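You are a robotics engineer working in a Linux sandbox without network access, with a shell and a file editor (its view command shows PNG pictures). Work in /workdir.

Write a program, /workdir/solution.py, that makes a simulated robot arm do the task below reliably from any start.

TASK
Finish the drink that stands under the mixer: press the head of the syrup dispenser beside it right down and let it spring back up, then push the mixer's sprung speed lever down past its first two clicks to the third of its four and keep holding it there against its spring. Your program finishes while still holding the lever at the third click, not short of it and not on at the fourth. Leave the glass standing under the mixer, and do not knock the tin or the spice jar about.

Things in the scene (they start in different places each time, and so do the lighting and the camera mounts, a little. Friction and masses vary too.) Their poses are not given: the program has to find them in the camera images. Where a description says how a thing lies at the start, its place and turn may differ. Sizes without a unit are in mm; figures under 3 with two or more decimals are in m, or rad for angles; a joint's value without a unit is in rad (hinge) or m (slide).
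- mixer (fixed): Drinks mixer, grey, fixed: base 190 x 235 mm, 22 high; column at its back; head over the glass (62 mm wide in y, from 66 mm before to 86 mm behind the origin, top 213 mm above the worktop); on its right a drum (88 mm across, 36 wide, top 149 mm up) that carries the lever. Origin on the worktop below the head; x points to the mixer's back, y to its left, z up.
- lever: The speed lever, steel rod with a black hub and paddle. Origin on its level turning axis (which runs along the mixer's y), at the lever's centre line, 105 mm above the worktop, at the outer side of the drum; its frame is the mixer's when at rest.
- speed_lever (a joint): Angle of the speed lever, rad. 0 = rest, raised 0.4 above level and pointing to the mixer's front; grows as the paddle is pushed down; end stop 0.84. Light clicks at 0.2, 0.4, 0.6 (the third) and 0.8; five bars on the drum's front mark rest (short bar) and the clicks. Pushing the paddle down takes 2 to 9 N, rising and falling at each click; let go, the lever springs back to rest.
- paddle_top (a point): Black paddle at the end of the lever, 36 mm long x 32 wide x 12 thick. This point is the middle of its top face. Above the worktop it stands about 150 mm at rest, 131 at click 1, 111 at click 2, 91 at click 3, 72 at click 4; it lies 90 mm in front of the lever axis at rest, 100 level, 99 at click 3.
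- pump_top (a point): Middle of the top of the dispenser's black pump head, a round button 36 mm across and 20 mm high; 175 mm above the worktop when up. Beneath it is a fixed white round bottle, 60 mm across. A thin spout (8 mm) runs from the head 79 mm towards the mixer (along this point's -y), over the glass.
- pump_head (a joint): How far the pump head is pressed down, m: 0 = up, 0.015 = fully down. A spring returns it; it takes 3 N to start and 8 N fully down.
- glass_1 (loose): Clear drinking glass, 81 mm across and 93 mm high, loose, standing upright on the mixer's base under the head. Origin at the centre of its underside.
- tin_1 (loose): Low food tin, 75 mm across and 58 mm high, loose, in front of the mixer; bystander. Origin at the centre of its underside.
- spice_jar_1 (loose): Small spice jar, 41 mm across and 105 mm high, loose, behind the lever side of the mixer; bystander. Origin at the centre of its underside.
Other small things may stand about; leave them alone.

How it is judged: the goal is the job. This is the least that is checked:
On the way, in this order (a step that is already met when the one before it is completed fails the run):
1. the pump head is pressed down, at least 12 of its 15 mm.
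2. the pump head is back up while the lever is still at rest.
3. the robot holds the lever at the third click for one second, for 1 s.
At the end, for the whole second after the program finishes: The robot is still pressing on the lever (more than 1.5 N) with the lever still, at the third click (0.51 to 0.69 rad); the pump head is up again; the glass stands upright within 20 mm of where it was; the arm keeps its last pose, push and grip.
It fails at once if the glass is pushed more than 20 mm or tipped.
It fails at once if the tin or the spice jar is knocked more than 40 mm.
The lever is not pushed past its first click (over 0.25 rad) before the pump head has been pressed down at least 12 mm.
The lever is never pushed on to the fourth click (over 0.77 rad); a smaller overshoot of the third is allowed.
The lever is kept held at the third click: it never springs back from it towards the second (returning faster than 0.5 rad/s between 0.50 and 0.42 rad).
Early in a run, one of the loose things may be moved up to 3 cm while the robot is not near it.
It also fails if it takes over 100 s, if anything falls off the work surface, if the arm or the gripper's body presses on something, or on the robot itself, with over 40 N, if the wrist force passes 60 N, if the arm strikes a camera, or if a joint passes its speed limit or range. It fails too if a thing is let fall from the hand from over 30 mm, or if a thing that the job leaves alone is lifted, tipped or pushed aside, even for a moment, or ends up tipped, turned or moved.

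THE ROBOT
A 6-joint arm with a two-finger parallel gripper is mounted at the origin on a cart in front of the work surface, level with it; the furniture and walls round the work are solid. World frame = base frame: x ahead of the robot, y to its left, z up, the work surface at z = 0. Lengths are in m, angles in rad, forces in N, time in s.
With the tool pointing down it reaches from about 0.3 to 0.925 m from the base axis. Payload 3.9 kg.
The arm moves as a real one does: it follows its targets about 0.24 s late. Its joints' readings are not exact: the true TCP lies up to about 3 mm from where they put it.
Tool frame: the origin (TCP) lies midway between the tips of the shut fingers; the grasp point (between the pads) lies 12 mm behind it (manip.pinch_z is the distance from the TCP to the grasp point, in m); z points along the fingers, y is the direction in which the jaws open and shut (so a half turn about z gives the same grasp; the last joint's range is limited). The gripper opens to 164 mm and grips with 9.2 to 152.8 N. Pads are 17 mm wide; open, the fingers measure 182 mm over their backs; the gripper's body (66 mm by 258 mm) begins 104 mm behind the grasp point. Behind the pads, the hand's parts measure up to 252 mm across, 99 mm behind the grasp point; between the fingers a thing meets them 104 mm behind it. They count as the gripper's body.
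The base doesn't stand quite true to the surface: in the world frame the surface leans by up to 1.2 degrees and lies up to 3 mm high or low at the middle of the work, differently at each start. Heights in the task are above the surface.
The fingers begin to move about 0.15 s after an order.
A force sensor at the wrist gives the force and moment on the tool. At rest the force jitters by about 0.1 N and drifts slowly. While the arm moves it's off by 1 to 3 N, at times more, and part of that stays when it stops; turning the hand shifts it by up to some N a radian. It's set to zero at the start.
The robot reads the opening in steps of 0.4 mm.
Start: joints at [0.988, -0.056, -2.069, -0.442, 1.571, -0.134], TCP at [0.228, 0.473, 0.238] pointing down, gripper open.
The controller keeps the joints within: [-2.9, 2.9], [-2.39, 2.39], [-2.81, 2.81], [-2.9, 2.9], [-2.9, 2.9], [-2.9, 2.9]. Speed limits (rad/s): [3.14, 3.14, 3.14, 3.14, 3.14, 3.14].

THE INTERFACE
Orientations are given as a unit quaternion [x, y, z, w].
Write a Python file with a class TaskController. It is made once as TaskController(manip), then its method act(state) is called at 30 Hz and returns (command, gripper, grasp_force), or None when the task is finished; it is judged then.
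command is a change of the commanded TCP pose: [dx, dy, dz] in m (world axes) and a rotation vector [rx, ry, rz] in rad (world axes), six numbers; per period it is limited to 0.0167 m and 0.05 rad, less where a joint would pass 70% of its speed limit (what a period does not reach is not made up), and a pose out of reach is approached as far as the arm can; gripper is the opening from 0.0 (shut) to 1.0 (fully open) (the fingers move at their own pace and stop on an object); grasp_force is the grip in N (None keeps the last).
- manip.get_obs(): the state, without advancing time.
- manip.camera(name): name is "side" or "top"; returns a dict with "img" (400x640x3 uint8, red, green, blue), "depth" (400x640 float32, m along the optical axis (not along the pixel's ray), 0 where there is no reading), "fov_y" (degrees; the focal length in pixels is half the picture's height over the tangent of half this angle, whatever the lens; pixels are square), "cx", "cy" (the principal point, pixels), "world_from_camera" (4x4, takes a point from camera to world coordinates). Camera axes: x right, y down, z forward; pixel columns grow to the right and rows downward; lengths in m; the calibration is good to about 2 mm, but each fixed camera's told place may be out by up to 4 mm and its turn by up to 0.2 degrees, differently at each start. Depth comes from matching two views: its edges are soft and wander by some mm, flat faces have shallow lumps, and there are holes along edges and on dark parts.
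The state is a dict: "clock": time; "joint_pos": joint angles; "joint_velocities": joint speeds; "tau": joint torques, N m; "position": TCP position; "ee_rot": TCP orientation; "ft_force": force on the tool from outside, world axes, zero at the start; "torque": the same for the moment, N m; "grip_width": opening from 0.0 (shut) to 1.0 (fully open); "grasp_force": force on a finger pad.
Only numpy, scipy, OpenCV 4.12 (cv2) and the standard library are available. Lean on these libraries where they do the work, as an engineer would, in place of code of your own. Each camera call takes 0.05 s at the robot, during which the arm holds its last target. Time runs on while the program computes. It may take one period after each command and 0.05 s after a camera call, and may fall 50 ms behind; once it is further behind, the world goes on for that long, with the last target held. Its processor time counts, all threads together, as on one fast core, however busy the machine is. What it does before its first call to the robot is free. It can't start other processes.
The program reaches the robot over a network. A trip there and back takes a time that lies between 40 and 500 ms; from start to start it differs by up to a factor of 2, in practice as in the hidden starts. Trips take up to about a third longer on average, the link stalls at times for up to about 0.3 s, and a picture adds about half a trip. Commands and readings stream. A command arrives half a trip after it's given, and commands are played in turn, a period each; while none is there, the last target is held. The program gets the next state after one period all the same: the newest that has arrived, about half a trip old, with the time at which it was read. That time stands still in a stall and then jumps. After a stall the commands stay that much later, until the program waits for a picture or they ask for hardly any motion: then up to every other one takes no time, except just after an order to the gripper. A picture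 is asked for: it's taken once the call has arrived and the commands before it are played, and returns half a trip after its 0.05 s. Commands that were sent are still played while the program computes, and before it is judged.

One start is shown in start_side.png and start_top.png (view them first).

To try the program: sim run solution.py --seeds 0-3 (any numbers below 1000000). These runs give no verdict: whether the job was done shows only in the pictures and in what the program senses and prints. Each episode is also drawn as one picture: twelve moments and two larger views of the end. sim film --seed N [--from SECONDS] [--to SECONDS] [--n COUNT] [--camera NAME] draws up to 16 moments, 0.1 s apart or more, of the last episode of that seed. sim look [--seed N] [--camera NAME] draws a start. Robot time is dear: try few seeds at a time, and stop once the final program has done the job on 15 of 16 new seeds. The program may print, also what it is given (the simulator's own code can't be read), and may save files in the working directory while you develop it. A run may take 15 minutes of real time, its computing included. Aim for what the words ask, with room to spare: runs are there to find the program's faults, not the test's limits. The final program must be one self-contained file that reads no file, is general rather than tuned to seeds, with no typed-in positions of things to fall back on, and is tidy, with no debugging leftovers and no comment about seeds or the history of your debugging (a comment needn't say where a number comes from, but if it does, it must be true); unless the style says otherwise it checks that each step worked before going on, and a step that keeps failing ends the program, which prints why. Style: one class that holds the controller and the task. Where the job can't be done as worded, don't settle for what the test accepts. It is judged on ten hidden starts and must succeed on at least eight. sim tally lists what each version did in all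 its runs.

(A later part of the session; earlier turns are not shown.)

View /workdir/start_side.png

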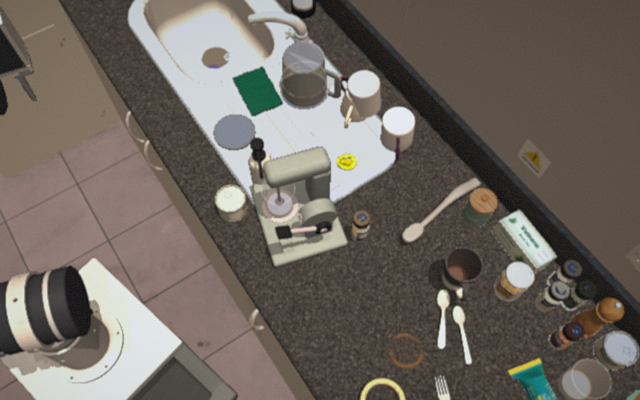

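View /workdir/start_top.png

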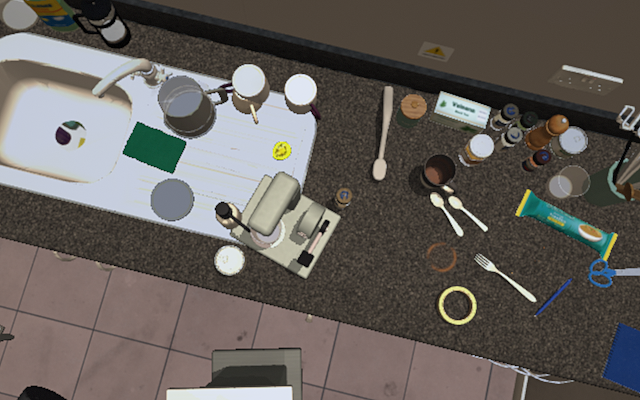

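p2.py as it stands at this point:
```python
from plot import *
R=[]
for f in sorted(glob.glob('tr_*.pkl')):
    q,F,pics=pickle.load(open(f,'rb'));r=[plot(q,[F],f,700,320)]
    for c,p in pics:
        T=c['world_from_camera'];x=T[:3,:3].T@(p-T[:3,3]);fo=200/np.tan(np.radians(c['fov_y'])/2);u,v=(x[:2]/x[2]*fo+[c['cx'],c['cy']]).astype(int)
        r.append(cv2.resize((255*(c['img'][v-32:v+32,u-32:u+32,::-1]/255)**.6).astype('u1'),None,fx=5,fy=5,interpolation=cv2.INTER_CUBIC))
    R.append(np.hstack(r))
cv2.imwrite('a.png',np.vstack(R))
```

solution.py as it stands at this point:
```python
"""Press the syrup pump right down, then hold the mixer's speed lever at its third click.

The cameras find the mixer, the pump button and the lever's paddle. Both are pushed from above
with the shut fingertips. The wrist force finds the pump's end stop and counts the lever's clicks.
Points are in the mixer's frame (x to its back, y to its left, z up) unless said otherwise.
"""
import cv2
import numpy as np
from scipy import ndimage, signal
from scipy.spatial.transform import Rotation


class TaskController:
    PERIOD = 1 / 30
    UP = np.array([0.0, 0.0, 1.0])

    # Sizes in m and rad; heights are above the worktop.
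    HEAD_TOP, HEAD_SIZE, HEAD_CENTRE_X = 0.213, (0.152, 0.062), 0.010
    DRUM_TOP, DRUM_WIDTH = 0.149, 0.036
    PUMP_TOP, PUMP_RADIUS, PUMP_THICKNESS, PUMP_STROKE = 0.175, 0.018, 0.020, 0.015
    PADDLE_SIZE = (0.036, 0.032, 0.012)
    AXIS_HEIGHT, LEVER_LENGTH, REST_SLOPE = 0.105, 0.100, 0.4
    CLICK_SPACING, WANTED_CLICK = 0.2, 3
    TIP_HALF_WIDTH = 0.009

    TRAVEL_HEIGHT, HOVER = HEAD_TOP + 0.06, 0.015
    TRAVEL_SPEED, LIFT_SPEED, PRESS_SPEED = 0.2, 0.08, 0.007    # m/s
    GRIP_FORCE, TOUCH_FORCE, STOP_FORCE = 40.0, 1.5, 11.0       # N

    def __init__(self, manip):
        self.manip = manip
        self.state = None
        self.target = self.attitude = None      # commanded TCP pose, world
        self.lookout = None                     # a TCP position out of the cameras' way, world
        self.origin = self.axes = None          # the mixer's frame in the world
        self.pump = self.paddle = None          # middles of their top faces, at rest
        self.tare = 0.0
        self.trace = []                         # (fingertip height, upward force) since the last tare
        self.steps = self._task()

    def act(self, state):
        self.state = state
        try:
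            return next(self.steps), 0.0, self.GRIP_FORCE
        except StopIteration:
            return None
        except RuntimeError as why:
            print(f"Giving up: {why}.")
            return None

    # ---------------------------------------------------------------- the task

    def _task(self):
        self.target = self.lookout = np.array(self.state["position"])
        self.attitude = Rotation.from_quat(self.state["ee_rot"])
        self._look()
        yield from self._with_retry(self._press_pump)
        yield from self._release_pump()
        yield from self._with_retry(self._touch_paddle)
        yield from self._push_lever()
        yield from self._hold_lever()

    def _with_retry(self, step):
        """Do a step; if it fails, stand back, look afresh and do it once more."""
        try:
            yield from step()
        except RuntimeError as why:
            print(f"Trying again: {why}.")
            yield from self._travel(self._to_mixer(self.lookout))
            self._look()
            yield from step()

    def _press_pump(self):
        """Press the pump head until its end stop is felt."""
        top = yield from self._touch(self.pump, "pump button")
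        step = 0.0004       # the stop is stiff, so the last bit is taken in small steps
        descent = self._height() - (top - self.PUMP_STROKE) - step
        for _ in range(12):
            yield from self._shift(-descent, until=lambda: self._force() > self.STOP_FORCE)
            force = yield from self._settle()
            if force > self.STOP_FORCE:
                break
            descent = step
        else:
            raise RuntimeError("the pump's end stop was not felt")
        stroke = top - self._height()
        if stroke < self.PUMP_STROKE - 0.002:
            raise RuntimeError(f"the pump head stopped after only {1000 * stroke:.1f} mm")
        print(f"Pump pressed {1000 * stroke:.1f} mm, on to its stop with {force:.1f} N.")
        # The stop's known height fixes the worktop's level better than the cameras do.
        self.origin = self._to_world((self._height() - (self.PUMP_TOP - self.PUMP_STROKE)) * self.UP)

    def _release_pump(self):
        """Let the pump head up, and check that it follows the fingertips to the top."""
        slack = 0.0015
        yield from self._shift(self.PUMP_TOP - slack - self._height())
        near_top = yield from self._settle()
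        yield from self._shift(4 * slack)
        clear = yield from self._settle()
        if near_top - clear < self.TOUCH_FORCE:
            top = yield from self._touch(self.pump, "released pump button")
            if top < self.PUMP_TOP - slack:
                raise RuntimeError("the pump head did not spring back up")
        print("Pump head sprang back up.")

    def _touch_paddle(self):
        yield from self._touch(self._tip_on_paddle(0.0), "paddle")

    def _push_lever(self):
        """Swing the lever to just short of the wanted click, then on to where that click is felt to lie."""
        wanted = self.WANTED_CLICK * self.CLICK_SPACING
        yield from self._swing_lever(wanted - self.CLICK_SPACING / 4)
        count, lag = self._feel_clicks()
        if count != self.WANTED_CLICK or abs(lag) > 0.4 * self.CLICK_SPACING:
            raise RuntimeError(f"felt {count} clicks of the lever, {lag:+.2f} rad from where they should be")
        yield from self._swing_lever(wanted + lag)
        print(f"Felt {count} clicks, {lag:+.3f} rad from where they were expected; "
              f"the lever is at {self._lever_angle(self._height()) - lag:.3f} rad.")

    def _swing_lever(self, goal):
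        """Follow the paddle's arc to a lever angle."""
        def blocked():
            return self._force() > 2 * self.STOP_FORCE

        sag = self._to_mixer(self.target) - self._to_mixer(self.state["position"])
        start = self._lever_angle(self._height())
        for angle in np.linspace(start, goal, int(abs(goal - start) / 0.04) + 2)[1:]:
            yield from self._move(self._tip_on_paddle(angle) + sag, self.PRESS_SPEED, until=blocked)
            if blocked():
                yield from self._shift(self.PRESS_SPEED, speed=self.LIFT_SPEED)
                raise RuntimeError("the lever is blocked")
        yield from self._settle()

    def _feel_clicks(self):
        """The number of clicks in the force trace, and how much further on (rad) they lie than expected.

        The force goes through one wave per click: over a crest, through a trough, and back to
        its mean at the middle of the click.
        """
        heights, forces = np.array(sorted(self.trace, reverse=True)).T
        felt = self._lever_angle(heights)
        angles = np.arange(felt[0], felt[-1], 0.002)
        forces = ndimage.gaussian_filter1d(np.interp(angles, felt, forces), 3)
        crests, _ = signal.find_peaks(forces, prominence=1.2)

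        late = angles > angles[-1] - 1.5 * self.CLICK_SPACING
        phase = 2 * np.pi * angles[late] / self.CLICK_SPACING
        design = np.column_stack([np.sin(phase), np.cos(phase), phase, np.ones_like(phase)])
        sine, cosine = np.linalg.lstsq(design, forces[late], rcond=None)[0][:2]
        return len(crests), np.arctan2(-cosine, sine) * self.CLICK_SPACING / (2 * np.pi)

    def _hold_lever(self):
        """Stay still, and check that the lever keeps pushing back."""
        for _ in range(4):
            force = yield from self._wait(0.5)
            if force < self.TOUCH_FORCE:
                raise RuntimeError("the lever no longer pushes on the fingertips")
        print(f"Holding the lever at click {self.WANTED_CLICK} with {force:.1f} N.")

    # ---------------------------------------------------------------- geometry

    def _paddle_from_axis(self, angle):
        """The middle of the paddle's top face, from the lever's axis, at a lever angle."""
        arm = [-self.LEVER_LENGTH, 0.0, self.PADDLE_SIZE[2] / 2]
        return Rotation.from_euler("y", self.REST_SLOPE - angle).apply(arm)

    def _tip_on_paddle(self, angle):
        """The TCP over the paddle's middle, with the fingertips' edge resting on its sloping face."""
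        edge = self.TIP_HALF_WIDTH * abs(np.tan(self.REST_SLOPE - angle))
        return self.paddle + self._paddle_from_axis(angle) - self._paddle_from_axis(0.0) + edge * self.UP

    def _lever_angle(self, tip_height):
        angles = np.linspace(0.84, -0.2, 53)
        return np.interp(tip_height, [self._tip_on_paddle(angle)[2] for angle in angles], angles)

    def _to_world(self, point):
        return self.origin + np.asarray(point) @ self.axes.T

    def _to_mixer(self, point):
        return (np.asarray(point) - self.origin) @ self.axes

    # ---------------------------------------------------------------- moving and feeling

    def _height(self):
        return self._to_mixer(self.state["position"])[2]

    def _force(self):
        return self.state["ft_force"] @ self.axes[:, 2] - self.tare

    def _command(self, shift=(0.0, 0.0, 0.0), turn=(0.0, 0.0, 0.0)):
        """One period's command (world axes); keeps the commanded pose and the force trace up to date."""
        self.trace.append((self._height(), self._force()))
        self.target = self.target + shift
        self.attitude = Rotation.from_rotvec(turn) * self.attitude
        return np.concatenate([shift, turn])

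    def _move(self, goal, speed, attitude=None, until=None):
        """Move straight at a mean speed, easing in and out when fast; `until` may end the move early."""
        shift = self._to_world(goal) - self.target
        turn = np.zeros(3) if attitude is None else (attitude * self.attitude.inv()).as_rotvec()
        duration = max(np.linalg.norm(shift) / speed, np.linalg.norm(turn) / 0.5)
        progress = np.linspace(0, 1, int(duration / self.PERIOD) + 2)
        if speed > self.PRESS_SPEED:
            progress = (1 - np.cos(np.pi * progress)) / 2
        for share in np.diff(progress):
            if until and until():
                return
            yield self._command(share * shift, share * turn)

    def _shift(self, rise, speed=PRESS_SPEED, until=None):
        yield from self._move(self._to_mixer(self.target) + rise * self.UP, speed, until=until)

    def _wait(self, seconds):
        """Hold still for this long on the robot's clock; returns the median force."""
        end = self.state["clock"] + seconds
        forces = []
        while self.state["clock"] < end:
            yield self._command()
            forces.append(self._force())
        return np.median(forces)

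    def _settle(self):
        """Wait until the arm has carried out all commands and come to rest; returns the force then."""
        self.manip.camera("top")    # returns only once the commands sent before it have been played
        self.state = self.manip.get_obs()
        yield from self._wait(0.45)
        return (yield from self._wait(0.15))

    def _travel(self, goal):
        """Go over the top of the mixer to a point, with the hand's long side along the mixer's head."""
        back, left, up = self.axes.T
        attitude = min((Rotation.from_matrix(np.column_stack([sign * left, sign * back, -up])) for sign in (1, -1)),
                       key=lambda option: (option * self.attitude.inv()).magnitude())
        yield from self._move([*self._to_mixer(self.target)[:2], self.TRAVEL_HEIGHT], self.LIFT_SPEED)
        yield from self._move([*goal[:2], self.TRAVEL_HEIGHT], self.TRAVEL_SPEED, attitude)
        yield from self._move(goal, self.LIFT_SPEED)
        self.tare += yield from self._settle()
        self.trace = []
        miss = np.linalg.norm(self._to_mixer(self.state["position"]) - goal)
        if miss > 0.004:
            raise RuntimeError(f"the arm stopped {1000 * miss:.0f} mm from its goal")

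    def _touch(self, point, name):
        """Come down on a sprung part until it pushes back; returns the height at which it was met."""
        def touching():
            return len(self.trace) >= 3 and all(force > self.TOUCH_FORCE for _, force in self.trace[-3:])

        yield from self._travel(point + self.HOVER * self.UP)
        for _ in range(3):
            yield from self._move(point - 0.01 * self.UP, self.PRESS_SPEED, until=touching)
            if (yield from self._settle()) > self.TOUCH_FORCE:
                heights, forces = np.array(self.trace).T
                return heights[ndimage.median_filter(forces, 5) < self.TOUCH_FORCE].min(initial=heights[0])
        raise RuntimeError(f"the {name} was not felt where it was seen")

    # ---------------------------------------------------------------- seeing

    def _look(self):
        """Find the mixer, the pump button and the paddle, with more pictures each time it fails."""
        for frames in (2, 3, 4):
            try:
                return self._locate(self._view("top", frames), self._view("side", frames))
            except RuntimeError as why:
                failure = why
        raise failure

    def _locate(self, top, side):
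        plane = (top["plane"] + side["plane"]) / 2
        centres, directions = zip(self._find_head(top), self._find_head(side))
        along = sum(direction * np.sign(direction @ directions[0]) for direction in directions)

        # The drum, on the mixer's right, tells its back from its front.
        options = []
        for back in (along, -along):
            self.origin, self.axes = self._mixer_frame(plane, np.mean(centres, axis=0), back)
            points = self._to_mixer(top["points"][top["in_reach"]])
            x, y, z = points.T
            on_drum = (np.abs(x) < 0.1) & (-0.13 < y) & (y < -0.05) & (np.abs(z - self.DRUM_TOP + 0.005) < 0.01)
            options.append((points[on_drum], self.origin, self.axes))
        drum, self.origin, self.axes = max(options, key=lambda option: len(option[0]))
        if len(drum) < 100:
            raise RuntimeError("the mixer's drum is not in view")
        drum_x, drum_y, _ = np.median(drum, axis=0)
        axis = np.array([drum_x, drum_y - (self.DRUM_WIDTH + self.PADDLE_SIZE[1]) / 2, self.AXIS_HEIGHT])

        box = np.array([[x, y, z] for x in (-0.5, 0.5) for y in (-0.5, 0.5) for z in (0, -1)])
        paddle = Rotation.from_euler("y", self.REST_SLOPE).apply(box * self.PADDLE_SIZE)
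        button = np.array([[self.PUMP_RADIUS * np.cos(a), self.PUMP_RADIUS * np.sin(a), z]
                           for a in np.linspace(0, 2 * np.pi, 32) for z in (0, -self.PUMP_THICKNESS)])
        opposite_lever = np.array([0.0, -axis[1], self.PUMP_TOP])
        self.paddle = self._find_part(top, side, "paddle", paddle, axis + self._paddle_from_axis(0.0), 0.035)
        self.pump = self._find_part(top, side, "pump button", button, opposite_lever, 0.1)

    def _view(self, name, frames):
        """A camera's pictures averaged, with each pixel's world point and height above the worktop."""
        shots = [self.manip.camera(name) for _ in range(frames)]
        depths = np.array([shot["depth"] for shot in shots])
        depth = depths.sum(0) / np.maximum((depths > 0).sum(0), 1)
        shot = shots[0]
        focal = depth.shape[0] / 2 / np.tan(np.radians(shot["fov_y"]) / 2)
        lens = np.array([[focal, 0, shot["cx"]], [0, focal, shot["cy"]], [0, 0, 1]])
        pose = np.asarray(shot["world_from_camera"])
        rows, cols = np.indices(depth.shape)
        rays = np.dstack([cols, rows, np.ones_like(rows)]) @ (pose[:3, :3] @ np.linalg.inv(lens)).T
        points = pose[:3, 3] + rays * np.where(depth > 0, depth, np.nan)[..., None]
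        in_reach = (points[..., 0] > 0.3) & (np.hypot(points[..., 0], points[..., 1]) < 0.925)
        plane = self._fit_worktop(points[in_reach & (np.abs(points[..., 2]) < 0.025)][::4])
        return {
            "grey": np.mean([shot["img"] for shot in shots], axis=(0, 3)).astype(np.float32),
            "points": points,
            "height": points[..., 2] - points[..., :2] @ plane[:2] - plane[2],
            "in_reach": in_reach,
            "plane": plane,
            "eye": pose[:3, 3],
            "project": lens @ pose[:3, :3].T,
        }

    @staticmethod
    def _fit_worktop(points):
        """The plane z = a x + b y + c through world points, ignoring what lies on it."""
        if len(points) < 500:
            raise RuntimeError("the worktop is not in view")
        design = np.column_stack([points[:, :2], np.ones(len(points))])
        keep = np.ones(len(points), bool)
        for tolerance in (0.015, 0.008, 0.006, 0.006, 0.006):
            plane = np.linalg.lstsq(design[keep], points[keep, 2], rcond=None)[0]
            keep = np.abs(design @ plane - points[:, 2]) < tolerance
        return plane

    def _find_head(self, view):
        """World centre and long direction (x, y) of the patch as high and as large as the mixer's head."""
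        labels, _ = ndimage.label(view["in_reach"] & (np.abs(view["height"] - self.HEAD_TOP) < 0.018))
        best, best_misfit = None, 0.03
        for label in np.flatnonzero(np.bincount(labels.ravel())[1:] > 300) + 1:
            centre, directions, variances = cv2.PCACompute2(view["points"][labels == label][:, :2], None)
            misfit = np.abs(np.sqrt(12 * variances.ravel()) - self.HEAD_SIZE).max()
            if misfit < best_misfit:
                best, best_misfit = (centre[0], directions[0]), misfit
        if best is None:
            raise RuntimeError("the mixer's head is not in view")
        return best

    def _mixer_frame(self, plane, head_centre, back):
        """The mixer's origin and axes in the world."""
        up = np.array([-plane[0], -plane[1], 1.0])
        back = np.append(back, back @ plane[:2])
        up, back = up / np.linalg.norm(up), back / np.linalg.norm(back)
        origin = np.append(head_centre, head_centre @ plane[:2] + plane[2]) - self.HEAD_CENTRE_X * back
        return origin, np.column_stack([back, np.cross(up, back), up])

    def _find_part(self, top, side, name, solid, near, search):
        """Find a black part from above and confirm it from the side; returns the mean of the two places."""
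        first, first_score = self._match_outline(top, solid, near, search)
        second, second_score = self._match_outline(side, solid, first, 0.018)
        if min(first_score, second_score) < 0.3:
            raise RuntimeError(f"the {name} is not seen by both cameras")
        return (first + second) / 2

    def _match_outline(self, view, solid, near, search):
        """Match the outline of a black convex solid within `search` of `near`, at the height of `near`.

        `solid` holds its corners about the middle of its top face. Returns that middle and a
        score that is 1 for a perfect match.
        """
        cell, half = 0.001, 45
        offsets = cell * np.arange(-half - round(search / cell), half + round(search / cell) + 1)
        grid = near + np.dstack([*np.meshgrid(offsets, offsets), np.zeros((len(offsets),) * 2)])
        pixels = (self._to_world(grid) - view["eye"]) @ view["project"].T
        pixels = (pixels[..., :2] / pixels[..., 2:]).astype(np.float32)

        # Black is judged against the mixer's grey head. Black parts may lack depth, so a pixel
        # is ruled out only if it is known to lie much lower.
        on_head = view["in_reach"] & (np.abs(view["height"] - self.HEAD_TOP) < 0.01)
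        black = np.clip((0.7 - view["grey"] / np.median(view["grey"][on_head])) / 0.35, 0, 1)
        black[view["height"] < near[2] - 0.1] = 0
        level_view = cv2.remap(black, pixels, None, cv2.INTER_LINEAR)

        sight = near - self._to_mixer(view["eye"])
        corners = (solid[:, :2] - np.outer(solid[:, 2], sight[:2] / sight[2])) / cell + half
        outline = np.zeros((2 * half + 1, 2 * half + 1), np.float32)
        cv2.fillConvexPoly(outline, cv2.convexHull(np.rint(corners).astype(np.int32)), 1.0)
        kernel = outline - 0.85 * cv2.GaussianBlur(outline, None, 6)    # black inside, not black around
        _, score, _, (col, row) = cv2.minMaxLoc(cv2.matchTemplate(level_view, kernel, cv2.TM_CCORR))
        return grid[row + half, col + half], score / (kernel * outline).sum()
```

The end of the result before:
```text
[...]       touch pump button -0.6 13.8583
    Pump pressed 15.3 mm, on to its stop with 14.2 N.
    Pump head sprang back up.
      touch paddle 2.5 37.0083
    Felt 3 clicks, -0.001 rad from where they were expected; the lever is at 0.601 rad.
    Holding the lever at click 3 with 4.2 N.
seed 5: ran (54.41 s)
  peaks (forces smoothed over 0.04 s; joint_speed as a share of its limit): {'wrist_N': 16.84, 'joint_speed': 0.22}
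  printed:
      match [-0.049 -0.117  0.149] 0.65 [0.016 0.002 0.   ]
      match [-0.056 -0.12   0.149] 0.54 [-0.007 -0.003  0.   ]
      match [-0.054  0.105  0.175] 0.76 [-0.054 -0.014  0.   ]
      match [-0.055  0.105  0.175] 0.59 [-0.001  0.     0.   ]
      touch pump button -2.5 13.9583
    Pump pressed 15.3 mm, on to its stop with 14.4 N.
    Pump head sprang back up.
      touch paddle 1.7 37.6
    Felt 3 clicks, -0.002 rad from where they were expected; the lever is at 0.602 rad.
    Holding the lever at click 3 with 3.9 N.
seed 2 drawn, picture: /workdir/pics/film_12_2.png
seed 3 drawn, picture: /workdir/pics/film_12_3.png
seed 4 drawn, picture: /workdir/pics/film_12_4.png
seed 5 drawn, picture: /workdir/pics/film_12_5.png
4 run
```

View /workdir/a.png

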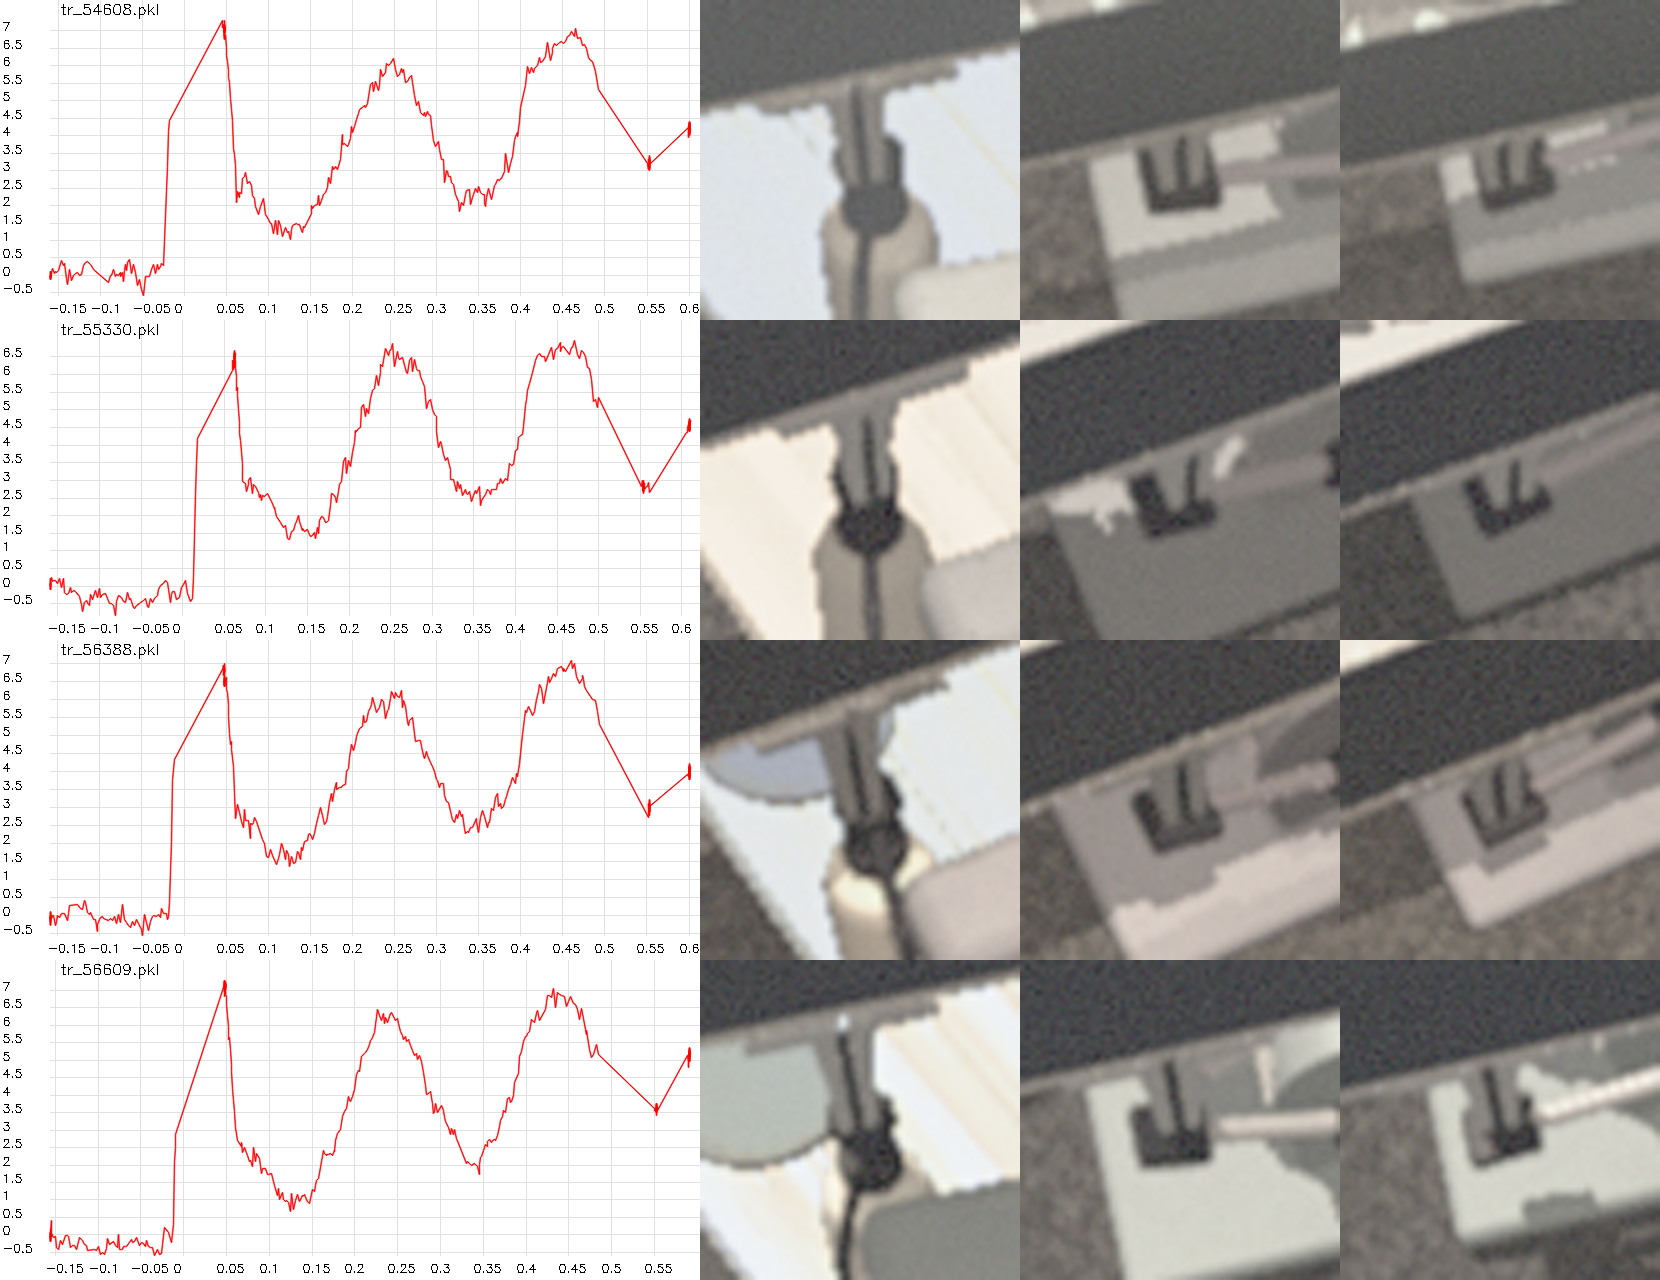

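```bash
cd /workdir; python3 - <<'E'
s=open('solution.py').read()
def rep(a,b):
    global s
    assert s.count(a)==1,a
    s=s.replace(a,b)
rep("    PERIOD = 1 / 30\n","    PERIOD = 1 / 30\n    DELAY = 0.9     # s allowed from a command to the reading that shows its effect\n")
rep("""        sag = self._to_mixer(self.target) - self._to_mixer(self.state["position"])
        start = self._lever_angle(self._height())
""","""        start = self._lever_angle(self._height())
        offset = self._to_mixer(self.target) - self._tip_on_paddle(start)
""")
rep("+ sag,","+ offset,")
rep("""                raise RuntimeError("the lever is blocked")
        yield from self._settle()
""","""                raise RuntimeError("the lever is blocked")
        yield from self._settle(keep_trace=True)
""")
rep("prominence=1.2)","prominence=1.2, distance=0.6 * self.CLICK_SPACING / step)")
rep("        angles = np.arange(felt[0], felt[-1], 0.002)\n","        step = 0.002\n        angles = np.arange(felt[0], felt[-1], step)\n")
rep('''    def _settle(self):
        """Wait until the arm has carried out all commands and come to rest; returns the force then."""
''','''    def _settle(self, keep_trace=False):
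        """Wait until the arm has carried out all commands and come to rest; returns the force then."""
        if keep_trace:              # no readings come in during the camera call
            yield from self._wait(self.DELAY)
''')
rep("if (yield from self._settle()) > self.TOUCH_FORCE","if (yield from self._settle(keep_trace=True)) > self.TOUCH_FORCE")
open('solution.py','w').write(s)
E
rm tr_*.pkl; cat solution.py hook.py > dbg.py; cat >> dbg.py <<'E'
    looks=0
    def _look(s):
        Base._look(s); s.looks+=1
        if s.looks==1: s.pump=s.pump+[0,.05,0]
        else: s.origin=s.origin+[0,0,.005]
E
sim run dbg.py --seeds 6; python3 p2.py
```

View /workdir/a.png

```text
seed 6: ran (78.15 s)
  peaks (forces smoothed over 0.04 s; joint_speed as a share of its limit): {'wrist_N': 16.21, 'joint_speed': 0.26}
  printed:
      match [-0.057 -0.128  0.149] 0.73 [ 0.006 -0.002  0.   ]
      match [-0.053 -0.124  0.149] 0.55 [0.004 0.004 0.   ]
      match [-0.058  0.099  0.175] 0.65 [-0.058 -0.027  0.   ]
      match [-0.058  0.098  0.175] 0.65 [ 0.    -0.001  0.   ]
    Trying again: the pump button was not felt where it was seen.
      match [-0.055 -0.127  0.149] 0.72 [ 0.006 -0.002  0.   ]
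      match [-0.053 -0.124  0.149] 0.55 [0.002 0.003 0.   ]
      match [-0.057  0.099  0.175] 0.65 [-0.057 -0.026  0.   ]
      match [-0.058  0.099  0.175] 0.65 [-0.001  0.     0.   ]
      touch pump button -4.9 38.7333
    Pump pressed 15.4 mm, on to its stop with 13.1 N.
    Pump head sprang back up.
      touch paddle -1.4 61.225
    Felt 3 clicks, +0.005 rad from where they were expected; the lever is at 0.600 rad.
    Holding the lever at click 3 with 5.4 N.
seed 6 drawn, picture: /workdir/pics/film_13_6.png
1 run
```

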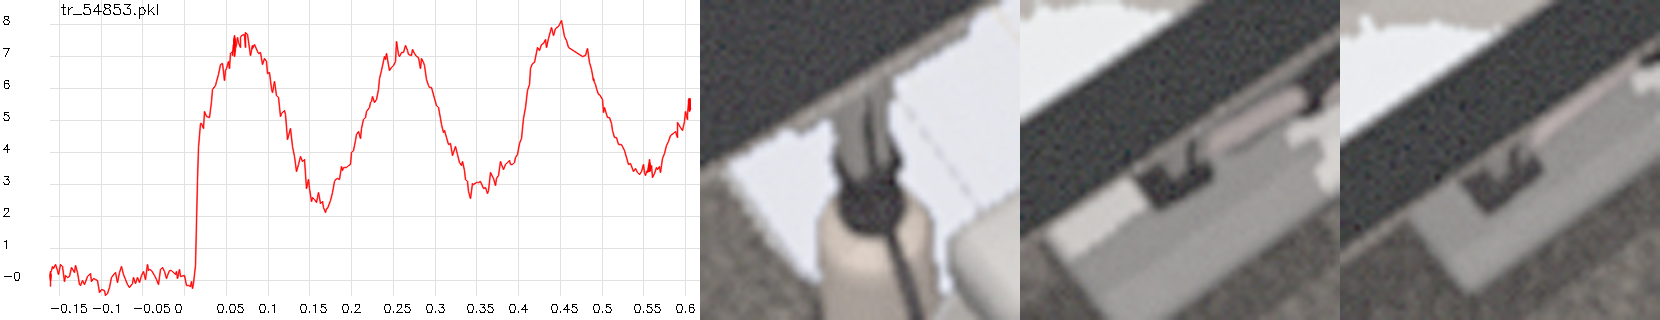

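```bash
cd /workdir; grep -n "keep_trace\|DBG" solution.py; sim tally; sim run solution.py --seeds 100-107
```

```text
133:        yield from self._settle(keep_trace=True)
224:    def _settle(self, keep_trace=False):
226:        if keep_trace:              # no readings come in during the camera call
255:            if (yield from self._settle(keep_trace=True)) > self.TOUCH_FORCE:
version 1, cap.py: 6 runs, on seeds 0-5; peak wrist force 0 N, highest fall 0 mm, largest shift of a thing to be left alone 0 mm
version 2, probe.py: 2 runs, on seeds 0-1; peak wrist force 36 N, highest fall 0 mm, largest shift of a thing to be left alone 0 mm
version 3, dbg.py: 4 runs, on seeds 2-5; peak wrist force 20 N, highest fall 0 mm, largest shift of a thing to be left alone 0 mm
version 4, dbg.py: 1 runs, on seeds 6; peak wrist force 16 N, highest fall 0 mm, largest shift of a thing to be left alone 0 mm
The program as it stands hasn't run.
seed 100: ran (54.29 s)
  peaks (forces smoothed over 0.04 s; joint_speed as a share of its limit): {'wrist_N': 17.68, 'joint_speed': 0.19}
  printed:
    Pump pressed 15.2 mm, on to its stop with 14.7 N.
    Pump head sprang back up.
    Felt 3 clicks, -0.000 rad from where they were expected; the lever is at 0.601 rad.
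    Holding the lever at click 3 with 5.1 N.
seed 101: ran (49.29 s)
  peaks (forces smoothed over 0.04 s; joint_speed as a share of its limit): {'wrist_N': 13.47, 'joint_speed': 0.21}
  printed:
    Pump pressed 15.1 mm, on to its stop with 11.9 N.
    Pump head sprang back up.
    Felt 3 clicks, -0.001 rad from where they were expected; the lever is at 0.600 rad.
    Holding the lever at click 3 with 6.4 N.
seed 102: ran (51.78 s)
  peaks (forces smoothed over 0.04 s; joint_speed as a share of its limit): {'wrist_N': 19.22, 'joint_speed': 0.2}
  printed:
    Pump pressed 15.2 mm, on to its stop with 15.9 N.
    Pump head sprang back up.
    Felt 3 clicks, -0.001 rad from where they were expected; the lever is at 0.600 rad.
    Holding the lever at click 3 with 5.7 N.
seed 103: ran (54.94 s)
  peaks (forces smoothed over 0.04 s; joint_speed as a share of its limit): {'wrist_N': 17.71, 'joint_speed': 0.22}
  printed:
    Pump pressed 15.3 mm, on to its stop with 14.7 N.
    Pump head sprang back up.
    Felt 3 clicks, -0.008 rad from where they were expected; the lever is at 0.600 rad.
    Holding the lever at click 3 with 4.5 N.
seed 104: ran (55.52 s)
  peaks (forces smoothed over 0.04 s; joint_speed as a share of its limit): {'wrist_N': 20.06, 'joint_speed': 0.3}
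  printed:
    Pump pressed 15.1 mm, on to its stop with 17.1 N.
    Pump head sprang back up.
    Felt 3 clicks, +0.008 rad from where they were expected; the lever is at 0.600 rad.
    Holding the lever at click 3 with 4.2 N.
seed 105: ran (53.57 s)
  peaks (forces smoothed over 0.04 s; joint_speed as a share of its limit): {'wrist_N': 18.57, 'joint_speed': 0.21}
  printed:
    Pump pressed 15.2 mm, on to its stop with 15.5 N.
    Pump head sprang back up.
    Felt 3 clicks, -0.006 rad from where they were expected; the lever is at 0.600 rad.
    Holding the lever at click 3 with 5.6 N.
seed 106: ran (54.96 s)
  peaks (forces smoothed over 0.04 s; joint_speed as a share of its limit): {'wrist_N': 16.88, 'joint_speed': 0.23}
  printed:
    Pump pressed 15.2 mm, on to its stop with 14.4 N.
    Pump head sprang back up.
    Felt 3 clicks, +0.001 rad from where they were expected; the lever is at 0.601 rad.
    Holding the lever at click 3 with 5.6 N.
seed 107: ran (51.49 s)
  peaks (forces smoothed over 0.04 s; joint_speed as a share of its limit): {'wrist_N': 21.06, 'joint_speed': 0.24}
  printed:
    Pump pressed 15.2 mm, on to its stop with 16.5 N.
    Pump head sprang back up.
    Felt 3 clicks, +0.003 rad from where they were expected; the lever is at 0.600 rad.
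    Holding the lever at click 3 with 5.2 N.
seed 100 drawn, picture: /workdir/pics/film_21_100.png
seed 101 drawn, picture: /workdir/pics/film_21_101.png
seed 102 drawn, picture: /workdir/pics/film_21_102.png
seed 103 drawn, picture: /workdir/pics/film_21_103.png
seed 104 drawn, picture: /workdir/pics/film_21_104.png
seed 105 drawn, picture: /workdir/pics/film_21_105.png
seed 106 drawn, picture: /workdir/pics/film_21_106.png
seed 107 drawn, picture: /workdir/pics/film_21_107.png
8 run
```

```bash
cd /workdir; sim run solution.py --seeds 108-115; sim tally; python3 - <<'E'
import cv2,glob,numpy as np
T=[]
for s in range(100,116):
    I=cv2.imread(sorted(glob.glob('pics/film_*_%d.png'%s))[-1])
    t=np.hstack([I[810:1030,190:410],I[810:1030,780:1000]]);cv2.putText(t,str(s),(4,16),0,.6,(0,0,255),2);T.append(t)
cv2.imwrite('a.png',np.vstack([np.hstack(T[i:i+4]) for i in range(0,16,4)]))
E
```

View /workdir/a.png

```text
seed 108: ran (51.59 s)
  peaks (forces smoothed over 0.04 s; joint_speed as a share of its limit): {'wrist_N': 19.86, 'joint_speed': 0.25}
  printed:
    Pump pressed 15.2 mm, on to its stop with 16.7 N.
    Pump head sprang back up.
    Felt 3 clicks, +0.002 rad from where they were expected; the lever is at 0.600 rad.
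    Holding the lever at click 3 with 5.1 N.
seed 109: ran (53.94 s, 0.05 s of it while the program computed)
  peaks (forces smoothed over 0.04 s; joint_speed as a share of its limit): {'wrist_N': 19.32, 'joint_speed': 0.21}
  printed:
    Pump pressed 15.2 mm, on to its stop with 15.8 N.
    Pump head sprang back up.
    Felt 3 clicks, -0.000 rad from where they were expected; the lever is at 0.599 rad.
    Holding the lever at click 3 with 5.6 N.
seed 110: ran (55.65 s)
  peaks (forces smoothed over 0.04 s; joint_speed as a share of its limit): {'wrist_N': 21.14, 'joint_speed': 0.22}
  printed:
    Pump pressed 15.2 mm, on to its stop with 17.0 N.
    Pump head sprang back up.
    Felt 3 clicks, +0.007 rad from where they were expected; the lever is at 0.600 rad.
    Holding the lever at click 3 with 5.0 N.
seed 111: ran (50.96 s)
  peaks (forces smoothed over 0.04 s; joint_speed as a share of its limit): {'wrist_N': 17.2, 'joint_speed': 0.23}
  printed:
    Pump pressed 15.3 mm, on to its stop with 13.5 N.
    Pump head sprang back up.
    Felt 3 clicks, +0.002 rad from where they were expected; the lever is at 0.600 rad.
    Holding the lever at click 3 with 5.0 N.
seed 112: ran (52.72 s)
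  peaks (forces smoothed over 0.04 s; joint_speed as a share of its limit): {'wrist_N': 21.56, 'joint_speed': 0.21}
  printed:
    Pump pressed 15.2 mm, on to its stop with 17.3 N.
    Pump head sprang back up.
    Felt 3 clicks, -0.007 rad from where they were expected; the lever is at 0.600 rad.
    Holding the lever at click 3 with 5.3 N.
seed 113: ran (56.0 s)
  peaks (forces smoothed over 0.04 s; joint_speed as a share of its limit): {'wrist_N': 17.59, 'joint_speed': 0.26}
  printed:
    Pump pressed 15.3 mm, on to its stop with 14.4 N.
    Pump head sprang back up.
    Felt 3 clicks, +0.004 rad from where they were expected; the lever is at 0.600 rad.
    Holding the lever at click 3 with 5.7 N.
seed 114: ran (55.92 s)
  peaks (forces smoothed over 0.04 s; joint_speed as a share of its limit): {'wrist_N': 18.67, 'joint_speed': 0.24}
  printed:
    Pump pressed 15.2 mm, on to its stop with 16.1 N.
    Pump head sprang back up.
    Felt 3 clicks, +0.003 rad from where they were expected; the lever is at 0.601 rad.
    Holding the lever at click 3 with 4.7 N.
seed 115: ran (56.08 s)
  peaks (forces smoothed over 0.04 s; joint_speed as a share of its limit): {'wrist_N': 17.23, 'joint_speed': 0.25}
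  printed:
    Pump pressed 15.4 mm, on to its stop with 13.9 N.
    Pump head sprang back up.
    Felt 3 clicks, +0.003 rad from where they were expected; the lever is at 0.600 rad.
    Holding the lever at click 3 with 5.2 N.
seed 108 drawn, picture: /workdir/pics/film_29_108.png
seed 109 drawn, picture: /workdir/pics/film_29_109.png
seed 110 drawn, picture: /workdir/pics/film_29_110.png
seed 111 drawn, picture: /workdir/pics/film_29_111.png
seed 112 drawn, picture: /workdir/pics/film_29_112.png
seed 113 drawn, picture: /workdir/pics/film_29_113.png
seed 114 drawn, picture: /workdir/pics/film_29_114.png
seed 115 drawn, picture: /workdir/pics/film_29_115.png
8 run
version 1, cap.py: 6 runs, on seeds 0-5; peak wrist force 0 N, highest fall 0 mm, largest shift of a thing to be left alone 0 mm
version 2, probe.py: 2 runs, on seeds 0-1; peak wrist force 36 N, highest fall 0 mm, largest shift of a thing to be left alone 0 mm
version 3, dbg.py: 4 runs, on seeds 2-5; peak wrist force 20 N, highest fall 0 mm, largest shift of a thing to be left alone 0 mm
version 4, dbg.py: 1 runs, on seeds 6; peak wrist force 16 N, highest fall 0 mm, largest shift of a thing to be left alone 0 mm
version 5, solution.py as it stands: 16 runs, on seeds 100-115; peak wrist force 22 N, highest fall 0 mm, largest shift of a thing to be left alone 0 mm
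```

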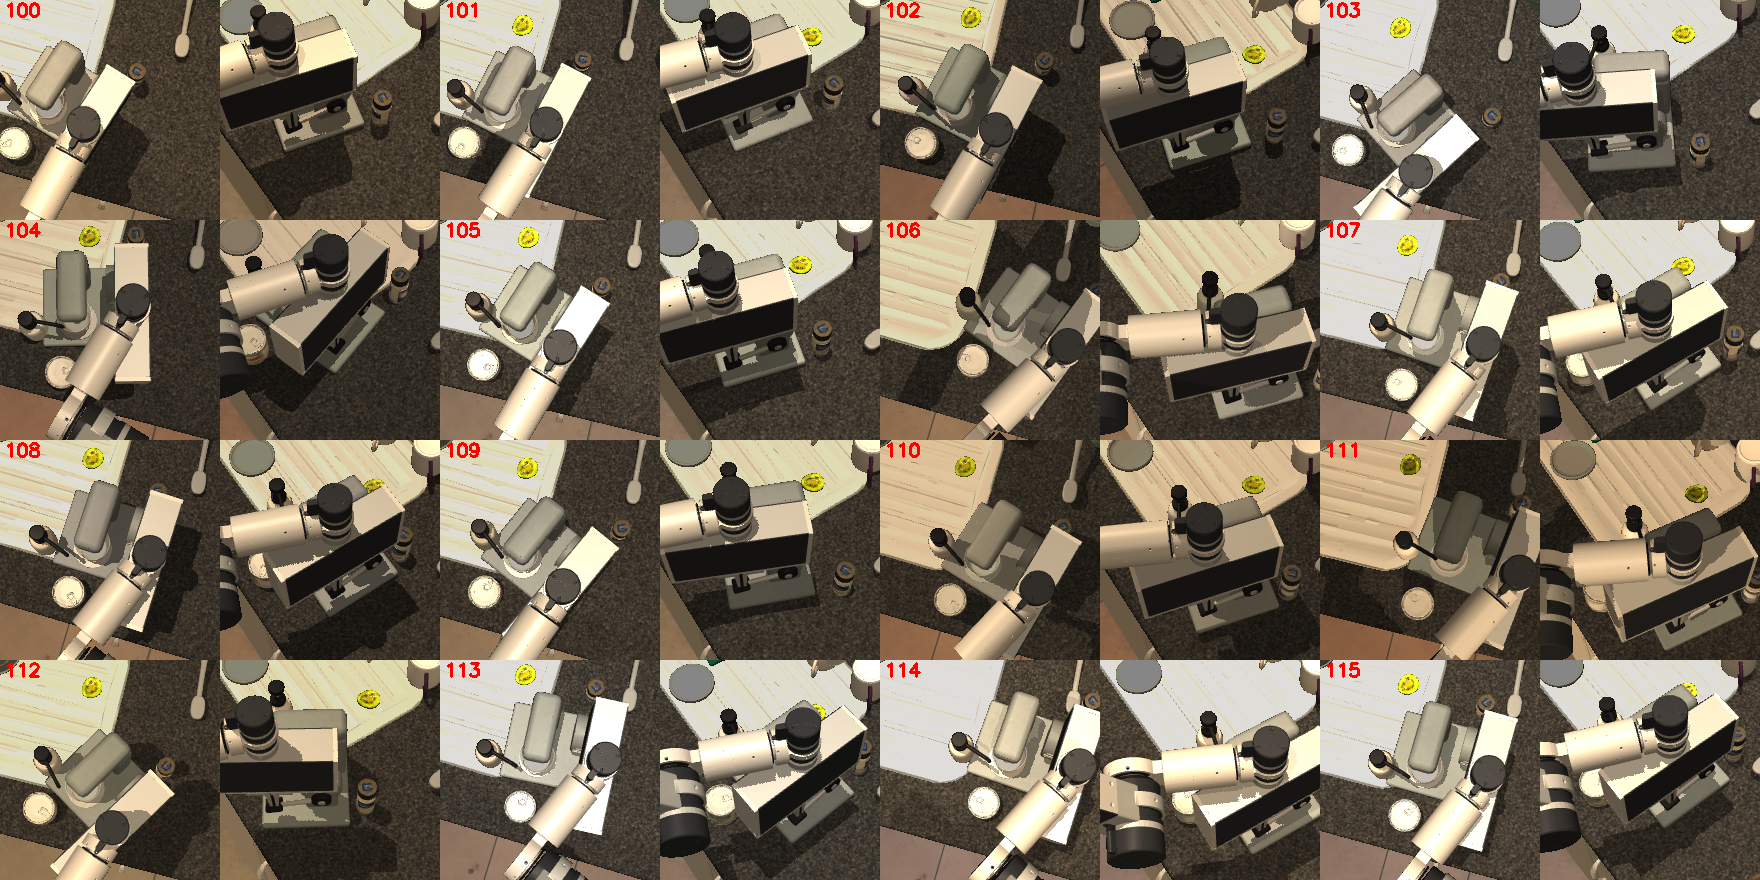

